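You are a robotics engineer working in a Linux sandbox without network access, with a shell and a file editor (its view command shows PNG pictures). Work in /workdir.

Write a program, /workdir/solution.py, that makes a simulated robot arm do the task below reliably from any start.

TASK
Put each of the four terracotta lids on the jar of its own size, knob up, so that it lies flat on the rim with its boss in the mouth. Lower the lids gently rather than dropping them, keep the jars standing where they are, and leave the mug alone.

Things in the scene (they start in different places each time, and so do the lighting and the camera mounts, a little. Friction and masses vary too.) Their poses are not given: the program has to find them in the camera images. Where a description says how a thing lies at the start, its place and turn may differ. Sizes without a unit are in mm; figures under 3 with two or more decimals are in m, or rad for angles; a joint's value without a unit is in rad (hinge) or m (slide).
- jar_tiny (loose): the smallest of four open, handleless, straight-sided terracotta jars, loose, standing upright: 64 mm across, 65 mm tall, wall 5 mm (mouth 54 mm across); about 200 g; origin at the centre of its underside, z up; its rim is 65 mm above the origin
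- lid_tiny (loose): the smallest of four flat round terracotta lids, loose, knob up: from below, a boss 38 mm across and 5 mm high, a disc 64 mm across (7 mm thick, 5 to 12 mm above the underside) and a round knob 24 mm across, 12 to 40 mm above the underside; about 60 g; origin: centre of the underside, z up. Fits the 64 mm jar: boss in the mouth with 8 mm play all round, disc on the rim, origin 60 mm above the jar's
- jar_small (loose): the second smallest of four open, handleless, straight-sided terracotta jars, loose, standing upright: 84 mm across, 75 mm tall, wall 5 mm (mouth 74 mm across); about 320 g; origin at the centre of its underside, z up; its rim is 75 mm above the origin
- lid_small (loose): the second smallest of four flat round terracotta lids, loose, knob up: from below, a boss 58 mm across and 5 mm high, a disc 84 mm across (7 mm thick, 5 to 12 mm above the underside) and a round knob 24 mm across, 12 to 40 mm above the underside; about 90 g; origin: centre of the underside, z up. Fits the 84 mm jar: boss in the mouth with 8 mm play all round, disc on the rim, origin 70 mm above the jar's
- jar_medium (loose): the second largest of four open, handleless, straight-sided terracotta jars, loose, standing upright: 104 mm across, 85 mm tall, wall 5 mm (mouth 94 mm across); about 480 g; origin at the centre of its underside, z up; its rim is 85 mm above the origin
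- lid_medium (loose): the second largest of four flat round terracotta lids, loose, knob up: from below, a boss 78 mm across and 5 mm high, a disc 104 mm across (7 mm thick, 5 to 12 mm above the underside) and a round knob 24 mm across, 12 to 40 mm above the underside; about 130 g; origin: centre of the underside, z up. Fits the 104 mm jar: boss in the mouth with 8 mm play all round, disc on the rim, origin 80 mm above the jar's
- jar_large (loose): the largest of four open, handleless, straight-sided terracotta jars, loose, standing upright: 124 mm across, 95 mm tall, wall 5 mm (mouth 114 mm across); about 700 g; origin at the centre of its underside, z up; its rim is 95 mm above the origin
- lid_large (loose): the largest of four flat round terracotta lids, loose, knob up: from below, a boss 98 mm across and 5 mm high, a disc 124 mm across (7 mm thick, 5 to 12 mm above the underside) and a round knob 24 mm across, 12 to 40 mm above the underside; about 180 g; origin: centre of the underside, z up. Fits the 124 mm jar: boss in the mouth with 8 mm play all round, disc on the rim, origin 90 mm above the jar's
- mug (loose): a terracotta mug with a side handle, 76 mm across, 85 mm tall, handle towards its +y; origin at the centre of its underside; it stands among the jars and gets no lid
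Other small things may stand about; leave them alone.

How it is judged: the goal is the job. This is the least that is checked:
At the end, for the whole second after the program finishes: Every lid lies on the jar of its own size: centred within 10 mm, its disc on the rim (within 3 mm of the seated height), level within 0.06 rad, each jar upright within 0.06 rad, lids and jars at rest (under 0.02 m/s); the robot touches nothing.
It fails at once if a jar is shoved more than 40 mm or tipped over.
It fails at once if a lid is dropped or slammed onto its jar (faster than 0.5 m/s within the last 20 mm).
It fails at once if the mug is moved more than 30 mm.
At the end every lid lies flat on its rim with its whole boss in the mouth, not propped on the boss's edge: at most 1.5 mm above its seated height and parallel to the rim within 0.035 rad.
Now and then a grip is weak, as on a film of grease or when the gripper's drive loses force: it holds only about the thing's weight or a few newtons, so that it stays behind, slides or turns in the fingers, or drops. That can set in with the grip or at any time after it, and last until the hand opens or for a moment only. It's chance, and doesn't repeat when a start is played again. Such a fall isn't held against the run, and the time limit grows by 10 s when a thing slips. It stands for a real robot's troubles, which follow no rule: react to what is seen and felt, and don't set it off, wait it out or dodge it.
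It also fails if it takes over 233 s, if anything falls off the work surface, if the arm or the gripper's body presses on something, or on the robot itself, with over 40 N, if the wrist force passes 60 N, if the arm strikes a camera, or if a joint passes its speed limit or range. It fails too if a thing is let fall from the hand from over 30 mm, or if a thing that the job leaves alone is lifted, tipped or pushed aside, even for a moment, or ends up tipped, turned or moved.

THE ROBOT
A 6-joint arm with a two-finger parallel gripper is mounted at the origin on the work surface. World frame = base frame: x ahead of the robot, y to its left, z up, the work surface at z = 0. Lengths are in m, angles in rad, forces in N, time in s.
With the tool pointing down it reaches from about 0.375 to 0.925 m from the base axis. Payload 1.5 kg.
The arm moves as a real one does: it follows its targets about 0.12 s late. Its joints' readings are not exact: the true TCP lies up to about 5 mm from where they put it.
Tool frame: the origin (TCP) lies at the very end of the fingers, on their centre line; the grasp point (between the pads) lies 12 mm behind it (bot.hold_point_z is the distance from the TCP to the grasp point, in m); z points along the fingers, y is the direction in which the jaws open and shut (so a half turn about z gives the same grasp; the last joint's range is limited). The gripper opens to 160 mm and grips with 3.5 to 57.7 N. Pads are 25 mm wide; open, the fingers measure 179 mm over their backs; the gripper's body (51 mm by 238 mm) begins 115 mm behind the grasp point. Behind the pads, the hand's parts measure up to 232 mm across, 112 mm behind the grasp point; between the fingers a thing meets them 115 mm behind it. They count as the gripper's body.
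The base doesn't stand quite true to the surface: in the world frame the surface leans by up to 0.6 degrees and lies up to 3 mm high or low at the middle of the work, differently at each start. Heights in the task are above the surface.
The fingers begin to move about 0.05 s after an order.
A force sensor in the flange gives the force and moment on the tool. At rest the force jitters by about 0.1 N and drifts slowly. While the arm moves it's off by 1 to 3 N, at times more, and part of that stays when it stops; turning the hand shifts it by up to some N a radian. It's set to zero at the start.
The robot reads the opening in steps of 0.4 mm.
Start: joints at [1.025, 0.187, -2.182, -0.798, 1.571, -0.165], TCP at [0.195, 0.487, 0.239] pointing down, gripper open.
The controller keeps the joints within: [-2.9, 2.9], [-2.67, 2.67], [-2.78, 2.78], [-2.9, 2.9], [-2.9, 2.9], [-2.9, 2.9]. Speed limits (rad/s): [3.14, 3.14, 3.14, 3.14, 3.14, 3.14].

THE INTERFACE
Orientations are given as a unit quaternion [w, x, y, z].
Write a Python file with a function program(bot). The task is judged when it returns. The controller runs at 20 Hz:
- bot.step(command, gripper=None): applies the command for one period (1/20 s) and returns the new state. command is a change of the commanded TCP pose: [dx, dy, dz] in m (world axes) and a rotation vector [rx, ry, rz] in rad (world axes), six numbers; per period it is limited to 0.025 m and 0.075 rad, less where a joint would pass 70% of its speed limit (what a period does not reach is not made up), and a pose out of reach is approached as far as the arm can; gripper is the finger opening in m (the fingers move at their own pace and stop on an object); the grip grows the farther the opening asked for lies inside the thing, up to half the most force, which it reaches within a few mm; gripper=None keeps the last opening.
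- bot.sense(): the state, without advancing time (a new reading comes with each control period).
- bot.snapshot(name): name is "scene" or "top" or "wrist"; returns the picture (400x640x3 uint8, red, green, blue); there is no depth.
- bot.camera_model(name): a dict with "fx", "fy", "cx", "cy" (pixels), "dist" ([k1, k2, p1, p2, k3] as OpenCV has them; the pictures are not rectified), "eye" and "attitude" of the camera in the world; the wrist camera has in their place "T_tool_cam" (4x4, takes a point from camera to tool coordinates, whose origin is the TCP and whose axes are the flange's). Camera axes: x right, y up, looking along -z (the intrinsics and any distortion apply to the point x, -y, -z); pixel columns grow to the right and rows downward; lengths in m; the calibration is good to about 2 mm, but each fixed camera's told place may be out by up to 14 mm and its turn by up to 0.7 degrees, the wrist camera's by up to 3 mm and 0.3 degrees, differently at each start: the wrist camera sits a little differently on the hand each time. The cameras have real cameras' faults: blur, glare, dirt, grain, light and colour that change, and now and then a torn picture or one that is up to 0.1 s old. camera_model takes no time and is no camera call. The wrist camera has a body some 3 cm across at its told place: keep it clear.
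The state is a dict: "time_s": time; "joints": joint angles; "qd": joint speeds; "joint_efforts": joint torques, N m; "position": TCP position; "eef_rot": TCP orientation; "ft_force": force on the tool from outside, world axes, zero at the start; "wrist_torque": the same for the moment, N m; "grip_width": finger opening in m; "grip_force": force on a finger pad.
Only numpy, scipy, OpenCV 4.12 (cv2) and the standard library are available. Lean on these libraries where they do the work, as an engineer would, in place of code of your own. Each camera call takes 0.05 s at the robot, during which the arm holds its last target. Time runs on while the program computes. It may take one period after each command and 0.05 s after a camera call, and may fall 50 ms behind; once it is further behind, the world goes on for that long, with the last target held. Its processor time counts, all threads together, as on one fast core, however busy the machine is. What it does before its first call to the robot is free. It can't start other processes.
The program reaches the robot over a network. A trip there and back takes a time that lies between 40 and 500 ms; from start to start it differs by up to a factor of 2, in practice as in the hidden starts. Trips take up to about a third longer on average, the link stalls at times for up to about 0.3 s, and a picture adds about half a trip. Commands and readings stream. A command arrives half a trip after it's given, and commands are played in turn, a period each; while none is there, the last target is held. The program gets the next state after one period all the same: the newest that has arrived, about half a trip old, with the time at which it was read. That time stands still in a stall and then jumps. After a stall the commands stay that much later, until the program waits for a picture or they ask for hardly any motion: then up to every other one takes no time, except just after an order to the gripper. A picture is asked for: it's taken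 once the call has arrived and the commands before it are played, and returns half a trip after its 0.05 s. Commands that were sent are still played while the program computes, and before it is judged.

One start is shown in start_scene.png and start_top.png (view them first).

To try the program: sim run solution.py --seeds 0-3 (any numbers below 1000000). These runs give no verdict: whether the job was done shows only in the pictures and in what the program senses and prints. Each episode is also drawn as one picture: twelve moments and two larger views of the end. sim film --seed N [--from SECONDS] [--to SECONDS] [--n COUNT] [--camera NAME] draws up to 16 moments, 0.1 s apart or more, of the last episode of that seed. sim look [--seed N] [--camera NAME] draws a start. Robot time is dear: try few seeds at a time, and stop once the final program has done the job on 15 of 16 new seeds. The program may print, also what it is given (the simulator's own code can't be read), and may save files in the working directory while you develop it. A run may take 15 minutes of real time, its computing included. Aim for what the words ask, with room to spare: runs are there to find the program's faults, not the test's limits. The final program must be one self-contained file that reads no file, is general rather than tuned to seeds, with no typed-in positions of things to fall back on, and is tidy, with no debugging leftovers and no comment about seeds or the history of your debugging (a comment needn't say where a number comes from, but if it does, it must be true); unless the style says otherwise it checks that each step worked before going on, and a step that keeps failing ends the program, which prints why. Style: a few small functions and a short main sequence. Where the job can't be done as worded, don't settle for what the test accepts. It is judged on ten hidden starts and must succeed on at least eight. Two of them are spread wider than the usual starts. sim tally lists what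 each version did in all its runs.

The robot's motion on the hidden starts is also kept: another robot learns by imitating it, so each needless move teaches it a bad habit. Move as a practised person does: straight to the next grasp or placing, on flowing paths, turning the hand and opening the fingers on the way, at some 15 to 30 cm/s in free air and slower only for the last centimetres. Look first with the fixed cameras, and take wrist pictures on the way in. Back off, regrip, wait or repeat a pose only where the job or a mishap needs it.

View /workdir/start_scene.png

View /workdir/start_top.png

```bash
cd /workdir; ls -la; sim --help; sim run --help; sim look --help; sim film --help; nproc; python3 -c "import numpy, scipy, cv2; print(numpy.__version__, scipy.__version__, cv2.__version__)"
```

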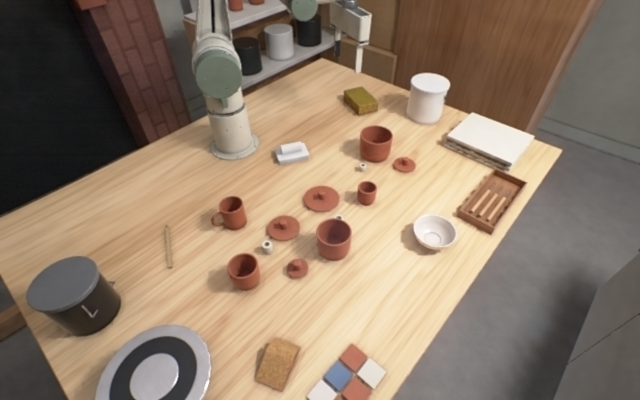

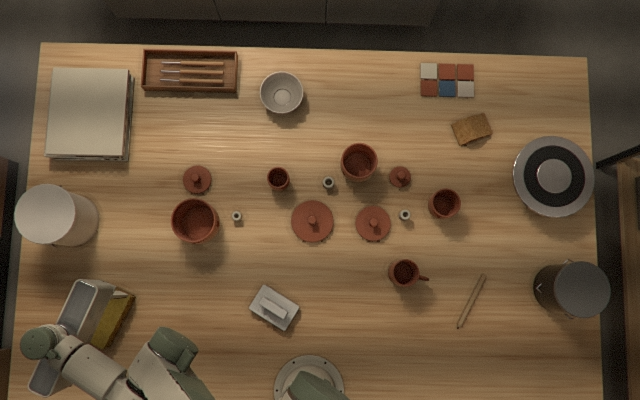

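```text
total 664
drwxr-xr-x  3 agent agent   4096 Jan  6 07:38 .
drwxr-xr-x 23 root  root    4096 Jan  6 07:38 ..
drwxr-xr-x  2 agent agent   4096 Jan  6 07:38 pics
-rw-r--r--  1 agent agent 303401 Jan  1  1970 start_scene.png
-rw-r--r--  1 agent agent 357942 Jan  1  1970 start_top.png
usage: sim [-h] {run,look,film,tally} ...

positional arguments:
  {run,look,film,tally}

options:
  -h, --help            show this help message and exit
usage: sim run [-h] [--seeds SEEDS] [--film] program

positional arguments:
  program

options:
  -h, --help     show this help message and exit
  --seeds SEEDS
  --film
usage: sim look [-h] [--seed SEED] [--camera CAMERA]

options:
  -h, --help       show this help message and exit
  --seed SEED
  --camera CAMERA
usage: sim film [-h] [--seed SEED] [--from START] [--to STOP] [--n N]
                [--camera CAMERA]

options:
  -h, --help       show this help message and exit
  --seed SEED
  --from START
  --to STOP
  --n N
  --camera CAMERA
4
2.3.5 1.16.1 4.12.0
```

```bash
cd /workdir; mkdir -p data; cat > probe.py <<'E'
import numpy as np, cv2, pickle, time, os
def program(bot):
    d={'s':bot.sense()}
    for n in ('top','scene','wrist'):
        d[n]=bot.snapshot(n); d[n+'_m']=bot.camera_model(n); print(n,bot.sense()['time_s'])
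    d['top2']=bot.snapshot('top')
    k=len(os.listdir('data'))
    if k==0: print(d['s'],[d[n+'_m'] for n in ('top','scene','wrist')],bot.hold_point_z, [a for a in dir(bot) if a[0]!='_'])
    pickle.dump(d,open('data/p%d_%d.pkl'%(k,os.getpid()),'wb'))
E
time sim run probe.py --seeds 0-1; ls data pics; sim tally
```

```text
seed 0: ran (5.03 s)
  peaks (forces smoothed over 0.04 s; joint_speed as a share of its limit): {'wrist_N': 0.12, 'joint_speed': 0.0}
  printed:
    top 0.6
    scene 1.525
    wrist 2.4583
seed 1: ran (4.34 s)
  peaks (forces smoothed over 0.04 s; joint_speed as a share of its limit): {'wrist_N': 0.03, 'joint_speed': 0.0}
  printed:
    top 0.5
    scene 1.3167
    wrist 1.9833
    {'time_s': 0.0, 'joints': array([ 1.02487492,  0.18702351, -2.18157981, -0.79189541,  1.57091152,
           -0.16519286]), 'qd': array([-4.16052302e-05,  8.90525460e-05, -5.24082473e-04,  2.97729679e-04,
            1.53185269e-03,  1.06633422e-03]), 'joint_efforts': array([-2.75122802e-01, -3.40768231e+01,  2.16478091e+01, -5.01158804e+00,
           -1.52273432e-02,  8.50801345e-03]), 'position': array([0.19420657, 0.4860119 , 0.23726901]), 'eef_rot': array([ 0.0011794 ,  0.82812598,  0.56053423, -0.00271091]), 'ft_force': array([0., 0., 0.]), 'wrist_torque': array([0.00562115, 0.00374721, 0.00211811]), 'grip_force': 0.0, 'grip_width': 0.16008} [{'fx': 507.33333333333337, 'fy': 507.33333333333337, 'cx': 325.72222222222223, 'cy': 213.27777777777777, 'dist': array([-0.0193,  0.    ,  0.    ,  0.    ,  0.    ]), 'eye': array([ 0.3037212 , -0.01432058,  1.47702014]), 'attitude': array([-0.69836735, -0.04876106,  0.04334581,  0.71275981])}, {'fx': 355.1333333333333, 'fy': 355.1333333333333, 'cx': 319.5, 'cy': 199.5, 'dist': array([-0.05,  0.06,  0.  ,  0.  ,  0.  ]), 'eye': array([ 1.06183251, -0.66880406,  0.87343326]), 'attitude': array([0.86331678, 0.36438644, 0.13402823, 0.32240206])}, {'fx': 390.76, 'fy': 390.24, 'cx': 317.52, 'cy': 200.43, 'dist': array([-0.05217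,  0.05894,  0.00016,  0.00083, -0.01939]), 'T_tool_cam': array([[-3.20078376e-04,  9.69235534e-01,  2.46134878e-01,
             7.74066517e-02],
           [ 9.99999949e-01,  3.10640157e-04,  7.71726521e-05,
            -1.12716527e-02],
           [-1.66090033e-06,  2.46134890e-01, -9.69235583e-01,
            -1.99174218e-01],
           [ 0.00000000e+00,  0.00000000e+00,  0.00000000e+00,
             1.00000000e+00]])}] 0.0115 ['IKError', 'camera_model', 'hold_point_z', 'sense', 'snapshot', 'step']
2 run
data:
p0_883.pkl
p1_880.pkl

pics:
version 1, probe.py: 2 runs, on seeds 0-1; peak wrist force 0 N, highest fall 0 mm, largest shift of a thing to be left alone 0 mm
The program as it stands hasn't run.

real	0m6.413s
user	0m0.028s
sys	0m0.004s
```

```bash
cd /workdir; for s in 2 3 4 5 6 7 8 9; do sim look --seed $s --camera top; done; ls pics; python3 -c "
import pickle,glob,cv2,numpy as np
for f in sorted(glob.glob('data/*.pkl')):
    d=pickle.load(open(f,'rb'))
    print(d['top_m'],d['scene_m'],d['wrist_m'],d['s'])
    cv2.imwrite(f[:-4]+'.png',np.vstack([np.hstack([d['top'],d['scene']]),np.hstack([d['wrist'],d['top2']])])[...,::-1])
"; ls data
```

```text
picture: /workdir/pics/look_1.png
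picture: /workdir/pics/look_2.png
picture: /workdir/pics/look_3.png
picture: /workdir/pics/look_4.png
picture: /workdir/pics/look_5.png
picture: /workdir/pics/look_6.png
picture: /workdir/pics/look_7.png
picture: /workdir/pics/look_8.png
look_1.png
look_2.png
look_3.png
look_4.png
look_5.png
look_6.png
look_7.png
look_8.png
{'fx': 507.33333333333337, 'fy': 507.33333333333337, 'cx': 325.72222222222223, 'cy': 213.27777777777777, 'dist': array([-0.0193,  0.    ,  0.    ,  0.    ,  0.    ]), 'eye': array([ 0.3037212 , -0.01432058,  1.47702014]), 'attitude': array([-0.69836735, -0.04876106,  0.04334581,  0.71275981])} {'fx': 355.1333333333333, 'fy': 355.1333333333333, 'cx': 319.5, 'cy': 199.5, 'dist': array([-0.05,  0.06,  0.  ,  0.  ,  0.  ]), 'eye': array([ 1.06183251, -0.66880406,  0.87343326]), 'attitude': array([0.86331678, 0.36438644, 0.13402823, 0.32240206])} {'fx': 390.76, 'fy': 390.24, 'cx': 317.52, 'cy': 200.43, 'dist': array([-0.05217,  0.05894,  0.00016,  0.00083, -0.01939]), 'T_tool_cam': array([[-3.20078376e-04,  9.69235534e-01,  2.46134878e-01,
         7.74066517e-02],
       [ 9.99999949e-01,  3.10640157e-04,  7.71726521e-05,
        -1.12716527e-02],
       [-1.66090033e-06,  2.46134890e-01, -9.69235583e-01,
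        -1.99174218e-01],
       [ 0.00000000e+00,  0.00000000e+00,  0.00000000e+00,
         1.00000000e+00]])} {'time_s': 0.0, 'joints': array([ 1.02487492,  0.18702351, -2.18157981, -0.79189541,  1.57091152,
       -0.16519286]), 'qd': array([-4.16052302e-05,  8.90525460e-05, -5.24082473e-04,  2.97729679e-04,
        1.53185269e-03,  1.06633422e-03]), 'joint_efforts': array([-2.75122802e-01, -3.40768231e+01,  2.16478091e+01, -5.01158804e+00,
       -1.52273432e-02,  8.50801345e-03]), 'position': array([0.19420657, 0.4860119 , 0.23726901]), 'eef_rot': array([ 0.0011794 ,  0.82812598,  0.56053423, -0.00271091]), 'ft_force': array([0., 0., 0.]), 'wrist_torque': array([0.00562115, 0.00374721, 0.00211811]), 'grip_force': 0.0, 'grip_width': 0.16008}
{'fx': 507.33333333333337, 'fy': 507.33333333333337, 'cx': 325.72222222222223, 'cy': 213.27777777777777, 'dist': array([-0.0193,  0.    ,  0.    ,  0.    ,  0.    ]), 'eye': array([ 0.3191471 , -0.03686766,  1.46343831]), 'attitude': array([-0.70086946, -0.04767645,  0.0447155 ,  0.7102883 ])} {'fx': 355.1333333333333, 'fy': 355.1333333333333, 'cx': 319.5, 'cy': 199.5, 'dist': array([-0.05,  0.06,  0.  ,  0.  ,  0.  ]), 'eye': array([ 1.04849685, -0.65535284,  0.92296442]), 'attitude': array([0.86653444, 0.35124891, 0.13041883, 0.32974718])} {'fx': 390.76, 'fy': 390.24, 'cx': 317.52, 'cy': 200.43, 'dist': array([-0.05217,  0.05894,  0.00016,  0.00083, -0.01939]), 'T_tool_cam': array([[-3.20078376e-04,  9.69235534e-01,  2.46134878e-01,
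         7.74067818e-02],
       [ 9.99999949e-01,  3.10640157e-04,  7.71726521e-05,
        -1.12729336e-02],
       [-1.66090033e-06,  2.46134890e-01, -9.69235583e-01,
        -1.99175056e-01],
       [ 0.00000000e+00,  0.00000000e+00,  0.00000000e+00,
         1.00000000e+00]])} {'time_s': 0.0, 'joints': array([ 1.02478906,  0.18706087, -2.18958956, -0.79194357,  1.57085828,
       -0.1652302 ]), 'qd': array([ 2.24553932e-04, -5.25286566e-05, -1.87717231e-03,  2.06720718e-04,
       -9.56227430e-04,  9.04850472e-05]), 'joint_efforts': array([-1.40324729e-01, -3.48117238e+01,  1.95012139e+01, -4.98475727e+00,
       -1.19099899e-02,  3.64062719e-03]), 'position': array([0.19211462, 0.48245551, 0.23376775]), 'eef_rot': array([ 0.00286987,  0.82812319,  0.56050299, -0.0063356 ]), 'ft_force': array([0., 0., 0.]), 'wrist_torque': array([-3.44680031e-05, -4.84975816e-04,  2.93366915e-04]), 'grip_force': 0.0, 'grip_width': 0.16008}
p0_883.pkl
p0_883.png
p1_880.pkl
p1_880.png
```

```bash
cd /workdir; python3 -c "
import cv2,numpy as np
I=[cv2.imread('pics/look_%d.png'%i) for i in range(1,9)];print(I[0].shape)
cv2.imwrite('m.png',np.vstack([np.hstack(I[i:i+2]) for i in range(0,8,2)]))"
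```

View /workdir/m.png

View /workdir/data/p0_883.png

View /workdir/data/p1_880.png

```text
(400, 640, 3)
```

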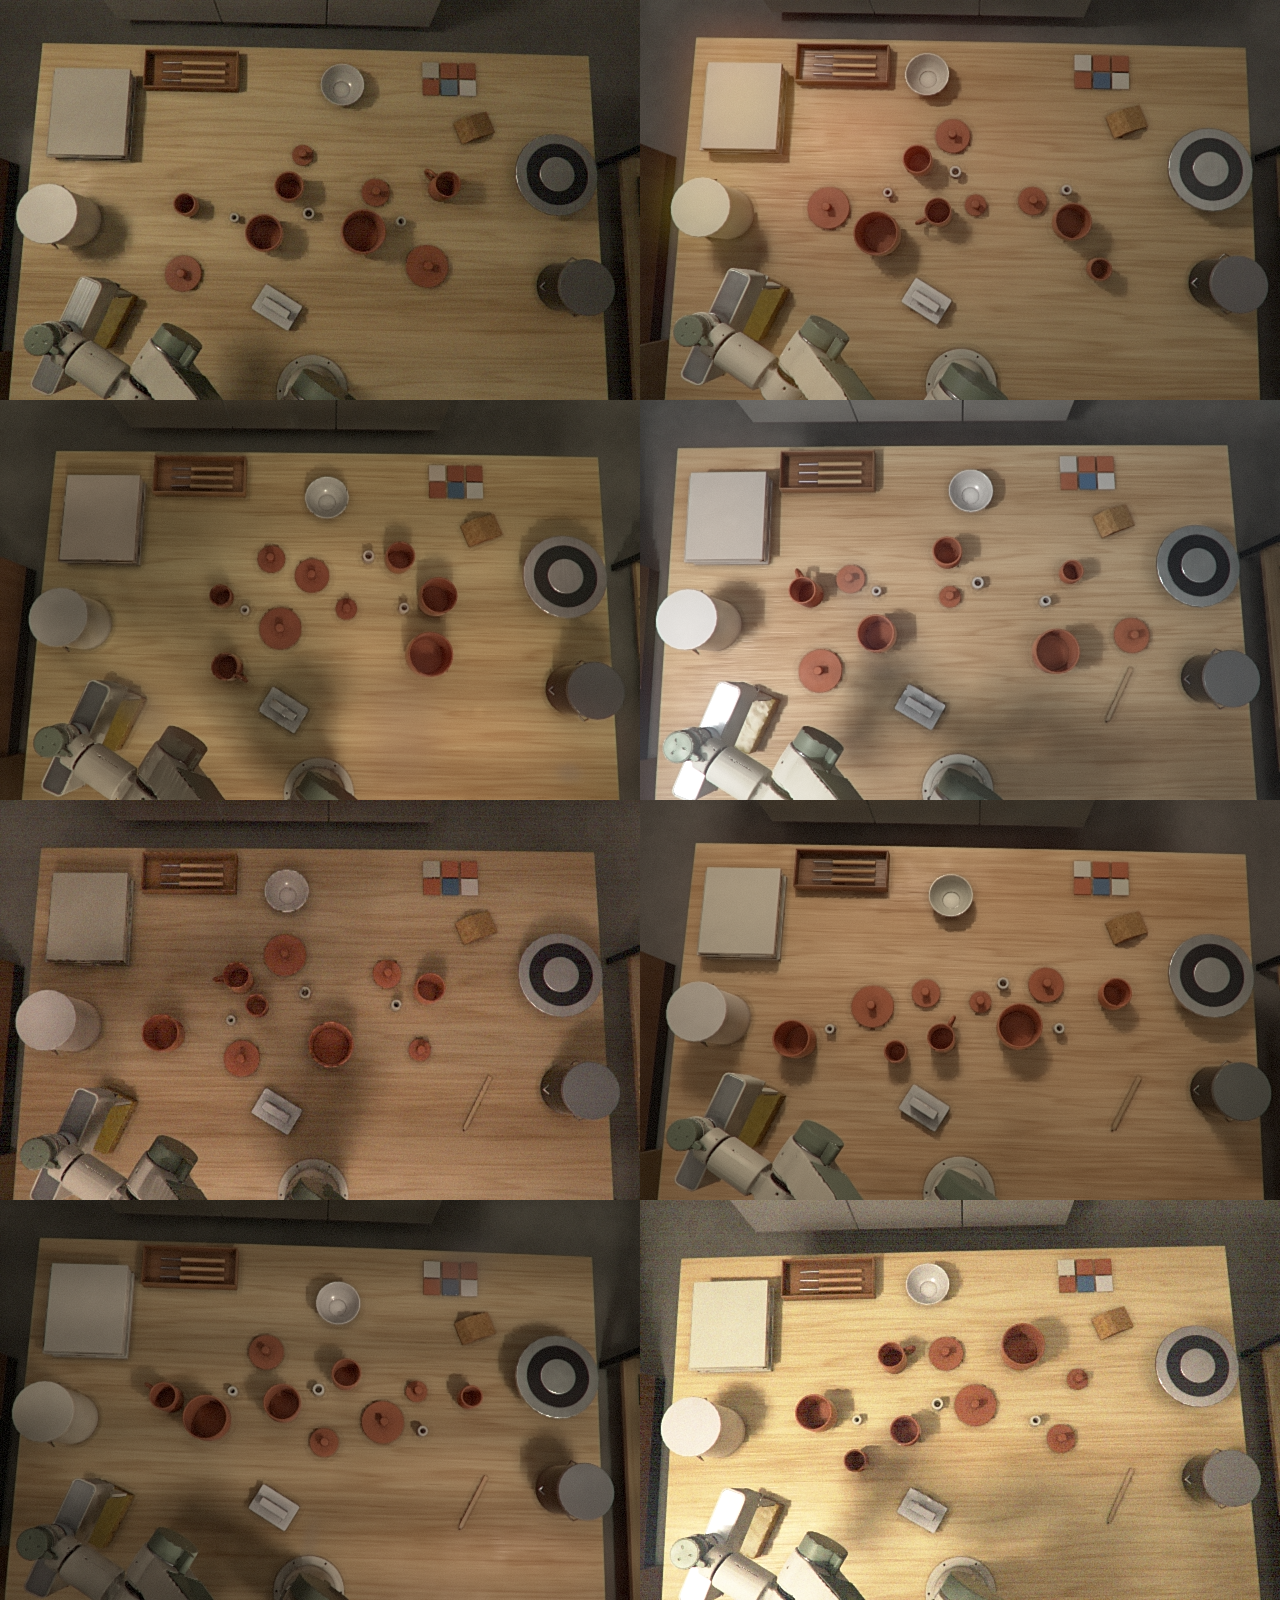

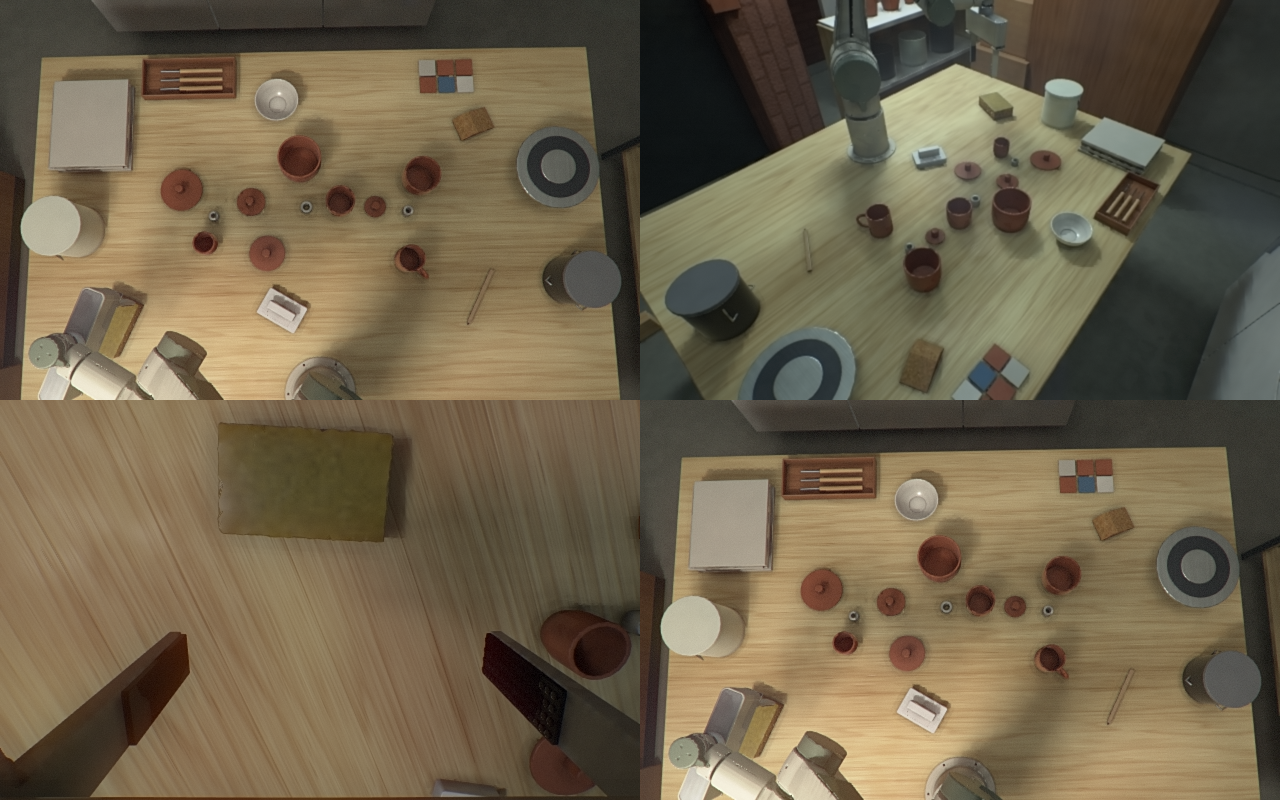

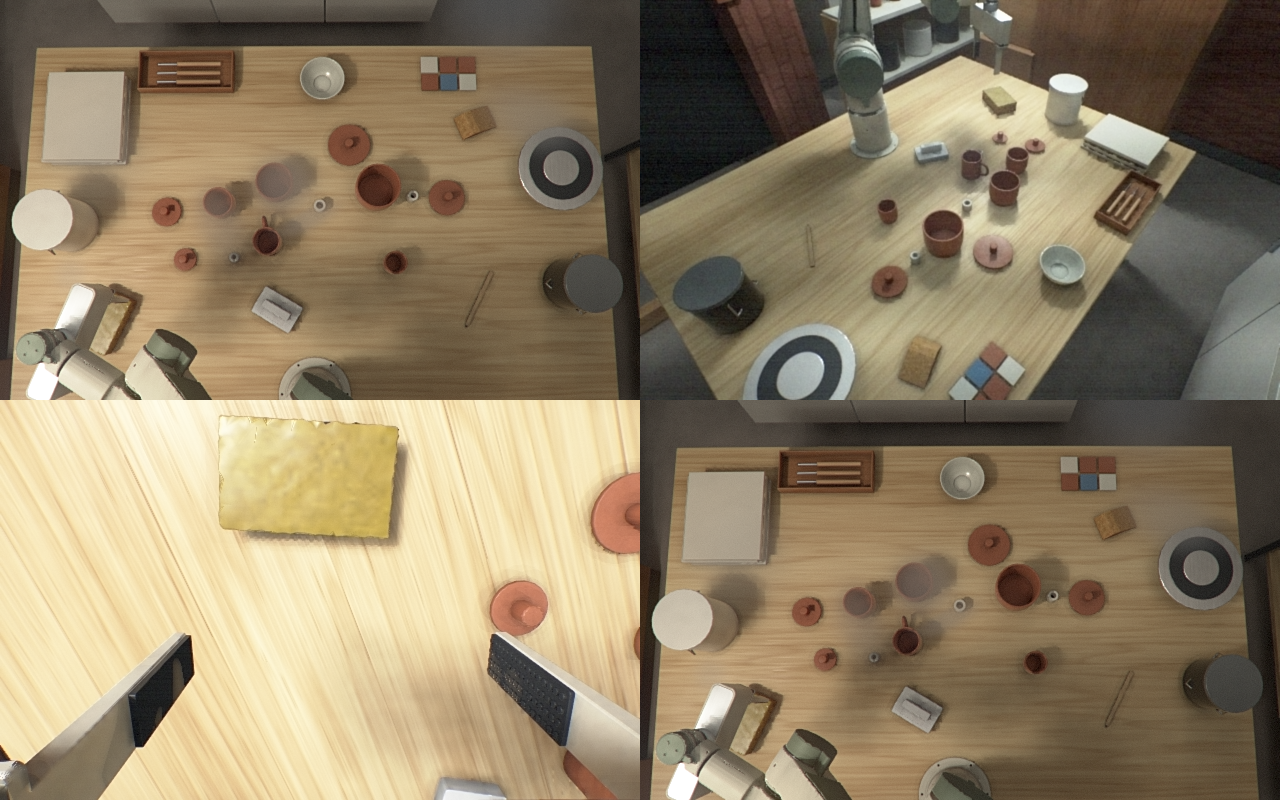

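```bash
cd /workdir; cat > probe.py <<'E'
import pickle, os, time
def program(bot):
    d={'s':bot.sense()}
    for n in ('top','scene'):
        d[n]=bot.snapshot(n); d[n+'_m']=bot.camera_model(n)
    k=int(d['top'].sum())
    print(k)
    pickle.dump(d,open('data/q%d.pkl'%k,'wb'))
E
sim run probe.py --seeds 2-17 | grep -v -e peaks -e printed | paste - - | tee probe.log
python3 - <<'E'
import re,os,glob
for l in open('probe.log'):
    m=re.match(r'seed (\d+).*\s(\d+)$',l.strip())
    if m: os.rename('data/q%s.pkl'%m[2],'data/s%03d.pkl'%int(m[1]))
os.rename('data/p0_883.pkl','data/s000.pkl');os.rename('data/p1_880.pkl','data/s001.pkl')
import pickle,cv2,numpy as np
rows=[]
def red(im):
    l=np.log(cv2.GaussianBlur(im.astype(np.float32),(0,0),0.8)+8)
    f=l@np.float32([1,-1.4,.4]); f-=np.median(f[100:300,150:500]); return cv2.cvtColor(np.clip(60+f*300,0,255).astype(np.uint8),cv2.COLOR_GRAY2BGR)
for f in sorted(glob.glob('data/s*.pkl')):
    d=pickle.load(open(f,'rb'))
    a=d['top'][100:320,110:530]; b=d['scene'][100:320,140:490]
    rows.append(np.hstack([a[...,::-1],red(d['top'])[100:320,110:530],b[...,::-1],red(d['scene'])[100:320,140:490]]))
cv2.imwrite('m.png',np.vstack(rows[:9]));cv2.imwrite('m2.png',np.vstack(rows[9:]))
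E
```

View /workdir/m.png

View /workdir/m2.png

```text
seed 2: ran (2.86 s)	    62430537
seed 3: ran (2.96 s)	    74505395
seed 4: ran (2.85 s)	    62974996
seed 5: ran (2.61 s)	    88326266
seed 6: ran (2.93 s)	    69408516
seed 7: ran (2.88 s)	    63743147
seed 8: ran (2.69 s)	    55510202
seed 9: ran (3.14 s)	    105953816
seed 10: ran (2.33 s)	    79215328
seed 11: ran (2.81 s)	    116359275
seed 12: ran (2.31 s)	    73976656
seed 13: ran (3.03 s)	    61114469
seed 14: ran (2.92 s)	    75905554
seed 15: ran (2.39 s)	    72694960
seed 16: ran (2.78 s)	    75823181
seed 17: ran (2.83 s)	    73701268
16 run
```

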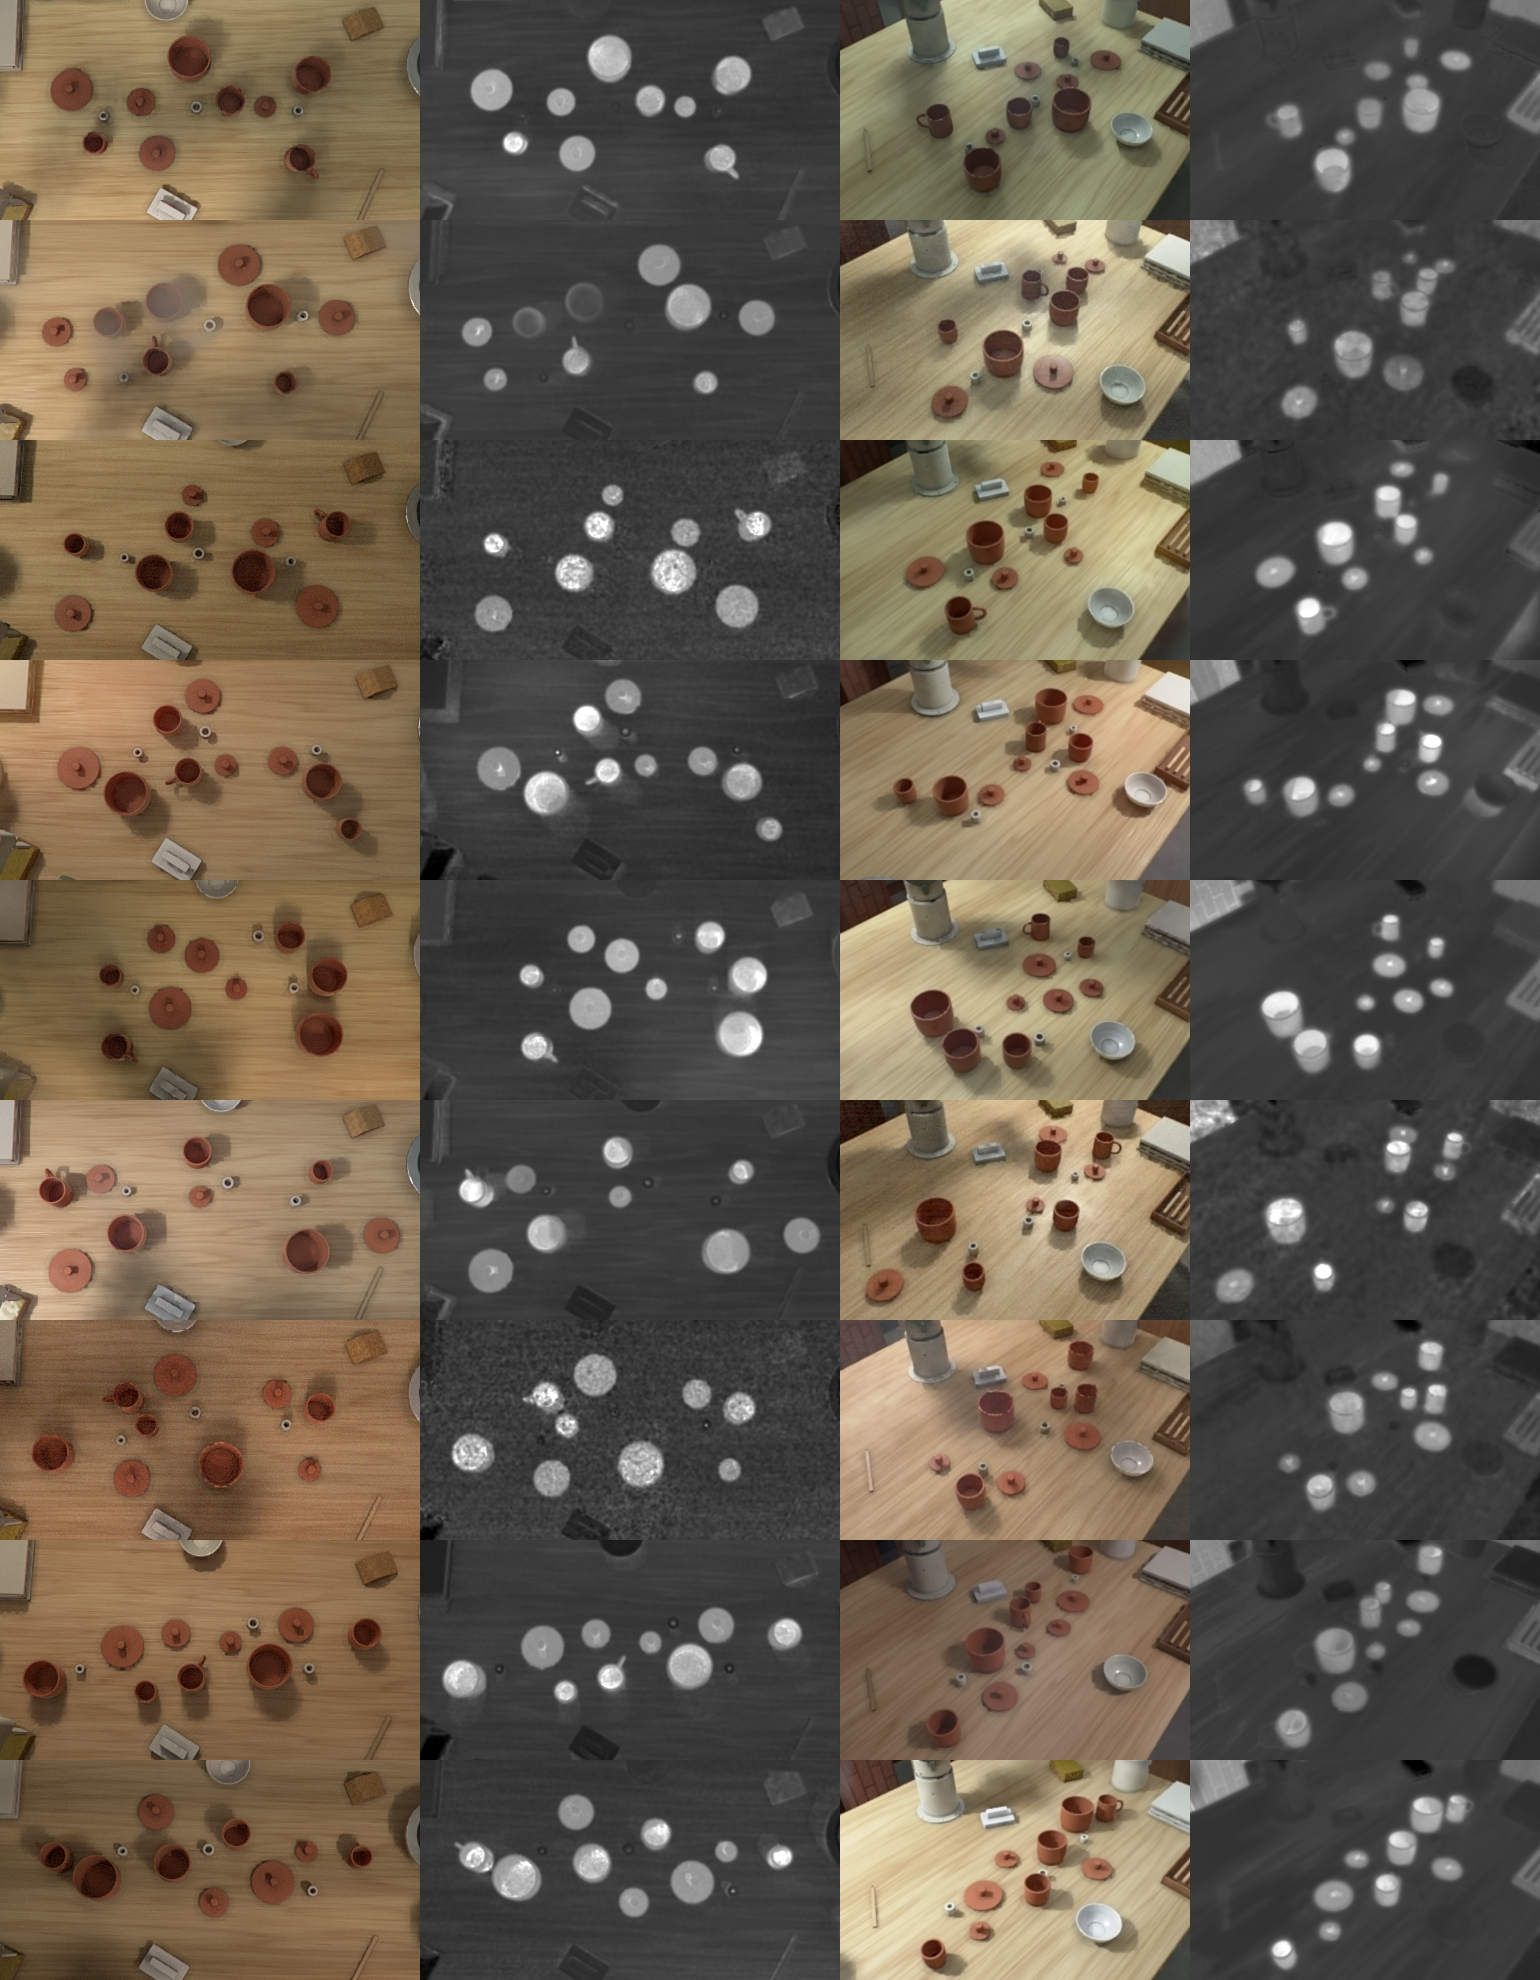

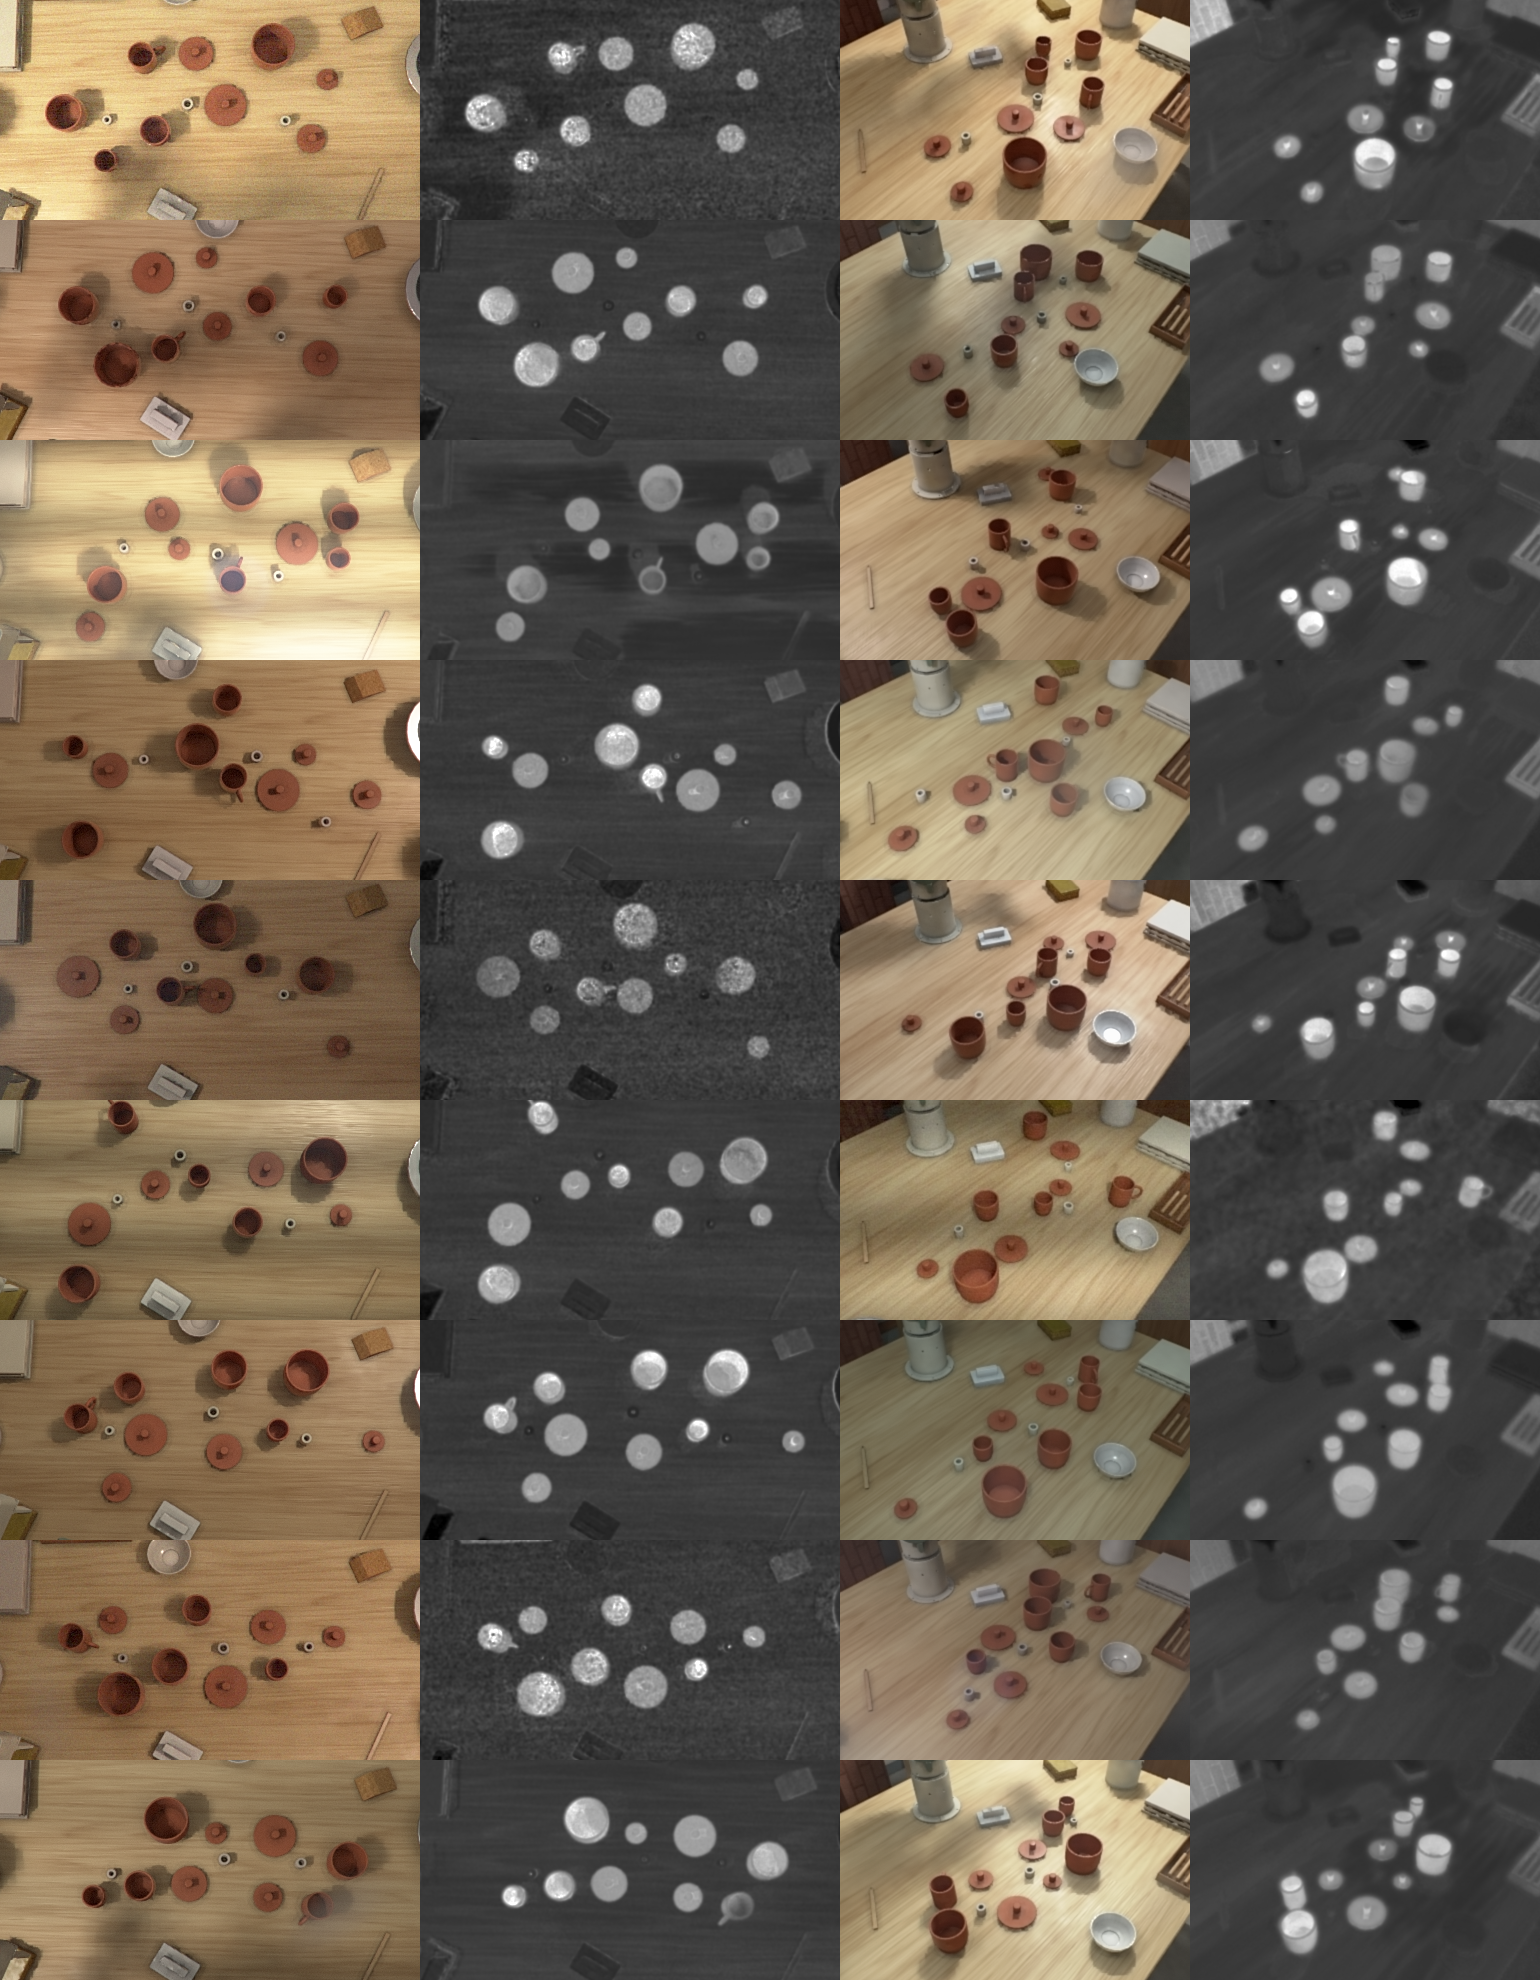

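```bash
cd /workdir; cat > vis.py <<'E'
import cv2
import numpy as np
from scipy.ndimage import map_coordinates
from scipy.optimize import linear_sum_assignment
from scipy.spatial.transform import Rotation

cv2.setNumThreads(1)
SIZES = {"tiny": (0.032, 0.065), "small": (0.042, 0.075), "medium": (0.052, 0.085), "large": (0.062, 0.095)}
def circle(n):
    a = np.arange(n) * 2 * np.pi / n
    return np.c_[np.cos(a), np.sin(a)]
def rings(*profile):
    return np.vstack([np.c_[r * circle(72), np.full(72, z)] for r, z in profile])
SHAPES = {"mug": rings((0.038, 0.085), (0.038, 0.015), (0.033, 0))}
for size, (r, h) in SIZES.items():
    SHAPES["jar_" + size] = rings((r, h), (r, 0.015), (r - 0.005, 0))
    SHAPES["lid_" + size] = rings((r, 0.012), (r, 0.005), (0.012, 0.040))
NORMALS = circle(60)
def rotation(q):
    return Rotation.from_quat(q, scalar_first=True)

class View:
    def __init__(self, img, model, state=None):
        if "T_tool_cam" in model:
            T, R = np.array(model["T_tool_cam"]), rotation(state["eef_rot"]).as_matrix()
            self.eye, R = state["position"] + R @ T[:3, 3], R @ T[:3, :3]
        else:
            self.eye, R = np.array(model["eye"]), rotation(model["attitude"]).as_matrix()
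        self.R = R * [1, -1, -1]
        self.K = np.array([[model["fx"], 0, model["cx"]], [0, model["fy"], model["cy"]], [0, 0, 1]])
        self.img = cv2.undistort(img, self.K, np.array(model["dist"]))
        self.red = np.log(cv2.GaussianBlur(np.float32(self.img), (0, 0), 1.0) + 8) @ np.float32([1, -1.4, 0.4])
        g = np.dstack([cv2.Sobel(self.red, -1, 1, 0), cv2.Sobel(self.red, -1, 0, 1)]) / 8
        self.edge = -g / np.sqrt((g ** 2).sum(2, keepdims=True) + 0.03 ** 2)
    def project(self, pts):
        p = (pts - self.eye) @ self.R @ self.K.T
        return p[..., :2] / p[..., 2:]
    def ground(self, px, z):
        ray = self.R @ np.linalg.solve(self.K, [*px, 1])
        return self.eye + ray * (z - self.eye[2]) / ray[2]
    def outline(self, pts):
        px = self.project(pts)
        return px[np.argmax(px @ NORMALS.T, 0)]
    def match(self, pts, span):
        o = np.arange(-span, span + 1)
        u, v = np.rint(self.outline(pts)).astype(int).T
        e = self.edge[np.clip(v + o[:, None, None], 0, 399), np.clip(u + o[:, None], 0, 639)]
        return np.einsum("vukc,kc->vu", e, NORMALS) / len(NORMALS)

def peak(m):
    return np.array(np.unravel_index(m.argmax(), m.shape))[::-1] - len(m) // 2

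def round_spots(top, count=13):
    o = np.stack(np.meshgrid(*[np.arange(-27, 28)] * 2), -1).astype(np.float32)
    d = np.linalg.norm(o, axis=2) + 1e-6
    radii = np.arange(10, 25.0)
    maps = []
    for r in radii:
        w = np.clip(1.2 - abs(d - r), 0, None)
        maps.append(sum(cv2.filter2D(top.edge[..., i], -1, w * o[..., i] / d / w.sum()) for i in (0, 1)))
    score, radius = np.max(maps, 0), radii[np.argmax(maps, 0)]
    spots = []
    while len(spots) < count and score.max() > 0.2:
        v, u = np.unravel_index(score.argmax(), score.shape)
        s = score[v, u]
        cv2.circle(score, (int(u), int(v)), int(radius[v, u]) + 6, 0, -1)
        p = top.ground((u, v), 0.04)
        if p[0] > 0.1 and 0.28 < np.hypot(*p[:2]) < 0.95:
            spots.append(np.array([u, v]))
    return spots

def handle_score(top, pos):
    ray = circle(48)
    def at(r, turn=0):
        px = top.project(pos + np.c_[r * np.roll(ray, turn, 0), np.full(48, 0.06)])
        return map_coordinates(top.red, px.T[::-1], order=1)
    ridge = np.mean([at(r) - np.maximum(at(r, 3), at(r, -3)) for r in (0.050, 0.055, 0.060)], 0)
    return ridge.max() / max(np.median(at(0.033)) - np.median(at(0.06)), 0.05)

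def survey(top, scene):
    spots, names = round_spots(top), list(SHAPES)
    pos = np.zeros((len(spots), len(names), 3))
    score, side = np.zeros(pos.shape[:2]), np.zeros(pos.shape[:2] + (29, 29), np.float32)
    for i, px in enumerate(spots):
        for j, name in enumerate(names):
            z = 0.01 if name.startswith("lid") else 0.7 * SHAPES[name][0, 2]
            m = top.match(SHAPES[name] + top.ground(px, z) * [1, 1, 0], 3)
            pos[i, j] = top.ground(px + peak(m), z) * [1, 1, 0]
            score[i, j] = m.max()
            side[i, j] = cv2.dilate(np.float32(scene.match(SHAPES[name] + pos[i, j], 14)), np.ones((3, 3)))
    total = score[..., None, None] + side
    u, v = peak(total.max(1).sum(0)) + 14
    hs = np.array([handle_score(top, p) for p in pos[:, 0]])
    tot = total[..., v, u].copy()
    tot[:, 0] += np.clip(hs, 0, 0.5)
    rows, cols = linear_sum_assignment(-tot)
    best = tot[rows, cols].sum()
    marg = []
    for i, j in zip(rows, cols):
        t = tot.copy(); t[i, j] = -9
        marg.append(best - t[linear_sum_assignment(-t)].sum())
    print(len(spots), (u - 14, v - 14), 'margin %.2f' % min(marg), names[cols[np.argmin(marg)]], 'top', score[rows, cols].min().round(2), 'side', side[rows, cols, v, u].min().round(2), 'tot', tot[rows, cols].min().round(2), 'rest', np.delete(tot, rows, 0).max(initial=0).round(2), 'handle', hs[rows[cols == 0]].round(2), np.delete(hs[rows], np.where(cols == 0)).max().round(2))
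    return {names[j]: pos[i, j] for i, j in zip(rows, cols)}
E
cat > t1.py <<'E'
from vis import *
import pickle,glob,time
T=[];P=[]
for f in sorted(glob.glob('data/s*.pkl')):
    d=pickle.load(open(f,'rb')); t=time.time()
    top=View(d['top'],d['top_m']); sc=View(d['scene'],d['scene_m'])
    th=survey(top,sc); dt=time.time()-t
    im=top.img[...,::-1].copy()
    for n,p in th.items():
        px=top.outline(SHAPES[n]+p); P.append(p)
        cv2.putText(im,n[0]+n[4:5].upper(),tuple(int(x) for x in px[45]+[-8,-2]),0,.45,(255,0,0),1)
    T.append(im[80:320,110:530])
print(dt); P=np.array(P); print(P.min(0),P.max(0),np.hypot(*P.T[:2]).min(),np.hypot(*P.T[:2]).max())
cv2.imwrite('m.png',np.vstack([np.hstack(T[i:i+3]) for i in range(0,18,3)]))
E
python3 t1.py
```

View /workdir/m.png

```text
13 (np.int64(-1), np.int64(7)) margin 0.59 jar_small top 0.86 side 0.58 tot 1.49 rest 1.06 handle [1.15] 0.24
13 (np.int64(-3), np.int64(-5)) margin 0.52 mug top 0.57 side 0.53 tot 1.16 rest 0.87 handle [0.89] 0.42
13 (np.int64(-3), np.int64(-5)) margin 0.56 jar_small top 0.88 side 0.75 tot 1.65 rest 0.78 handle [0.73] 4.56
13 (np.int64(1), np.int64(1)) margin 0.63 mug top 0.76 side 0.69 tot 1.45 rest 0.87 handle [0.8] 0.2
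13 (np.int64(0), np.int64(-1)) margin 0.35 lid_tiny top 0.84 side 0.74 tot 1.6 rest 1.47 handle [0.66] 0.23
13 (np.int64(-1), np.int64(2)) margin 0.28 lid_tiny top 0.81 side 0.62 tot 1.54 rest 1.42 handle [0.83] 0.43
13 (np.int64(2), np.int64(-2)) margin 0.46 jar_small top 0.82 side 0.79 tot 1.71 rest 0.74 handle [1.04] 1.1
13 (np.int64(0), np.int64(-3)) margin 0.58 mug top 0.82 side 0.66 tot 1.52 rest 0.78 handle [0.82] 0.41
13 (np.int64(4), np.int64(5)) margin 0.54 jar_small top 0.84 side 0.76 tot 1.67 rest 0.68 handle [0.63] 1.33
13 (np.int64(-4), np.int64(-3)) margin 0.57 jar_small top 0.85 side 0.72 tot 1.6 rest 1.07 handle [0.66] 0.57
13 (np.int64(3), np.int64(0)) margin 0.30 lid_tiny top 0.83 side 0.64 tot 1.46 rest 1.48 handle [0.92] 0.61
13 (np.int64(-1), np.int64(5)) margin 0.25 lid_tiny top 0.83 side 0.58 tot 1.49 rest 1.54 handle [1.] 0.25
13 (np.int64(-2), np.int64(5)) margin 0.25 lid_tiny top 0.78 side 0.67 tot 1.53 rest 1.48 handle [0.73] 0.87
13 (np.int64(-6), np.int64(1)) margin 0.33 jar_small top 0.75 side 0.56 tot 1.42 rest 0.95 handle [0.94] 0.92
13 (np.int64(-2), np.int64(-1)) margin 0.34 lid_tiny top 0.89 side 0.83 tot 1.74 rest 1.47 handle [0.54] 0.27
13 (np.int64(-1), np.int64(3)) margin 0.38 lid_tiny top 0.89 side 0.7 tot 1.69 rest 1.42 handle [0.7] 0.29
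13 (np.int64(8), np.int64(-1)) margin 0.27 lid_tiny top 0.87 side 0.6 tot 1.49 rest 1.43 handle [0.48] 0.93
13 (np.int64(2), np.int64(6)) margin 0.49 lid_tiny top 0.77 side 0.61 tot 1.51 rest 1.27 handle [1.05] 1.02
0.43796277046203613
[ 0.27290805 -0.5064506   0.        ] [0.75270355 0.472701   0.        ] 0.4118124967622828 0.7950383448583842
```

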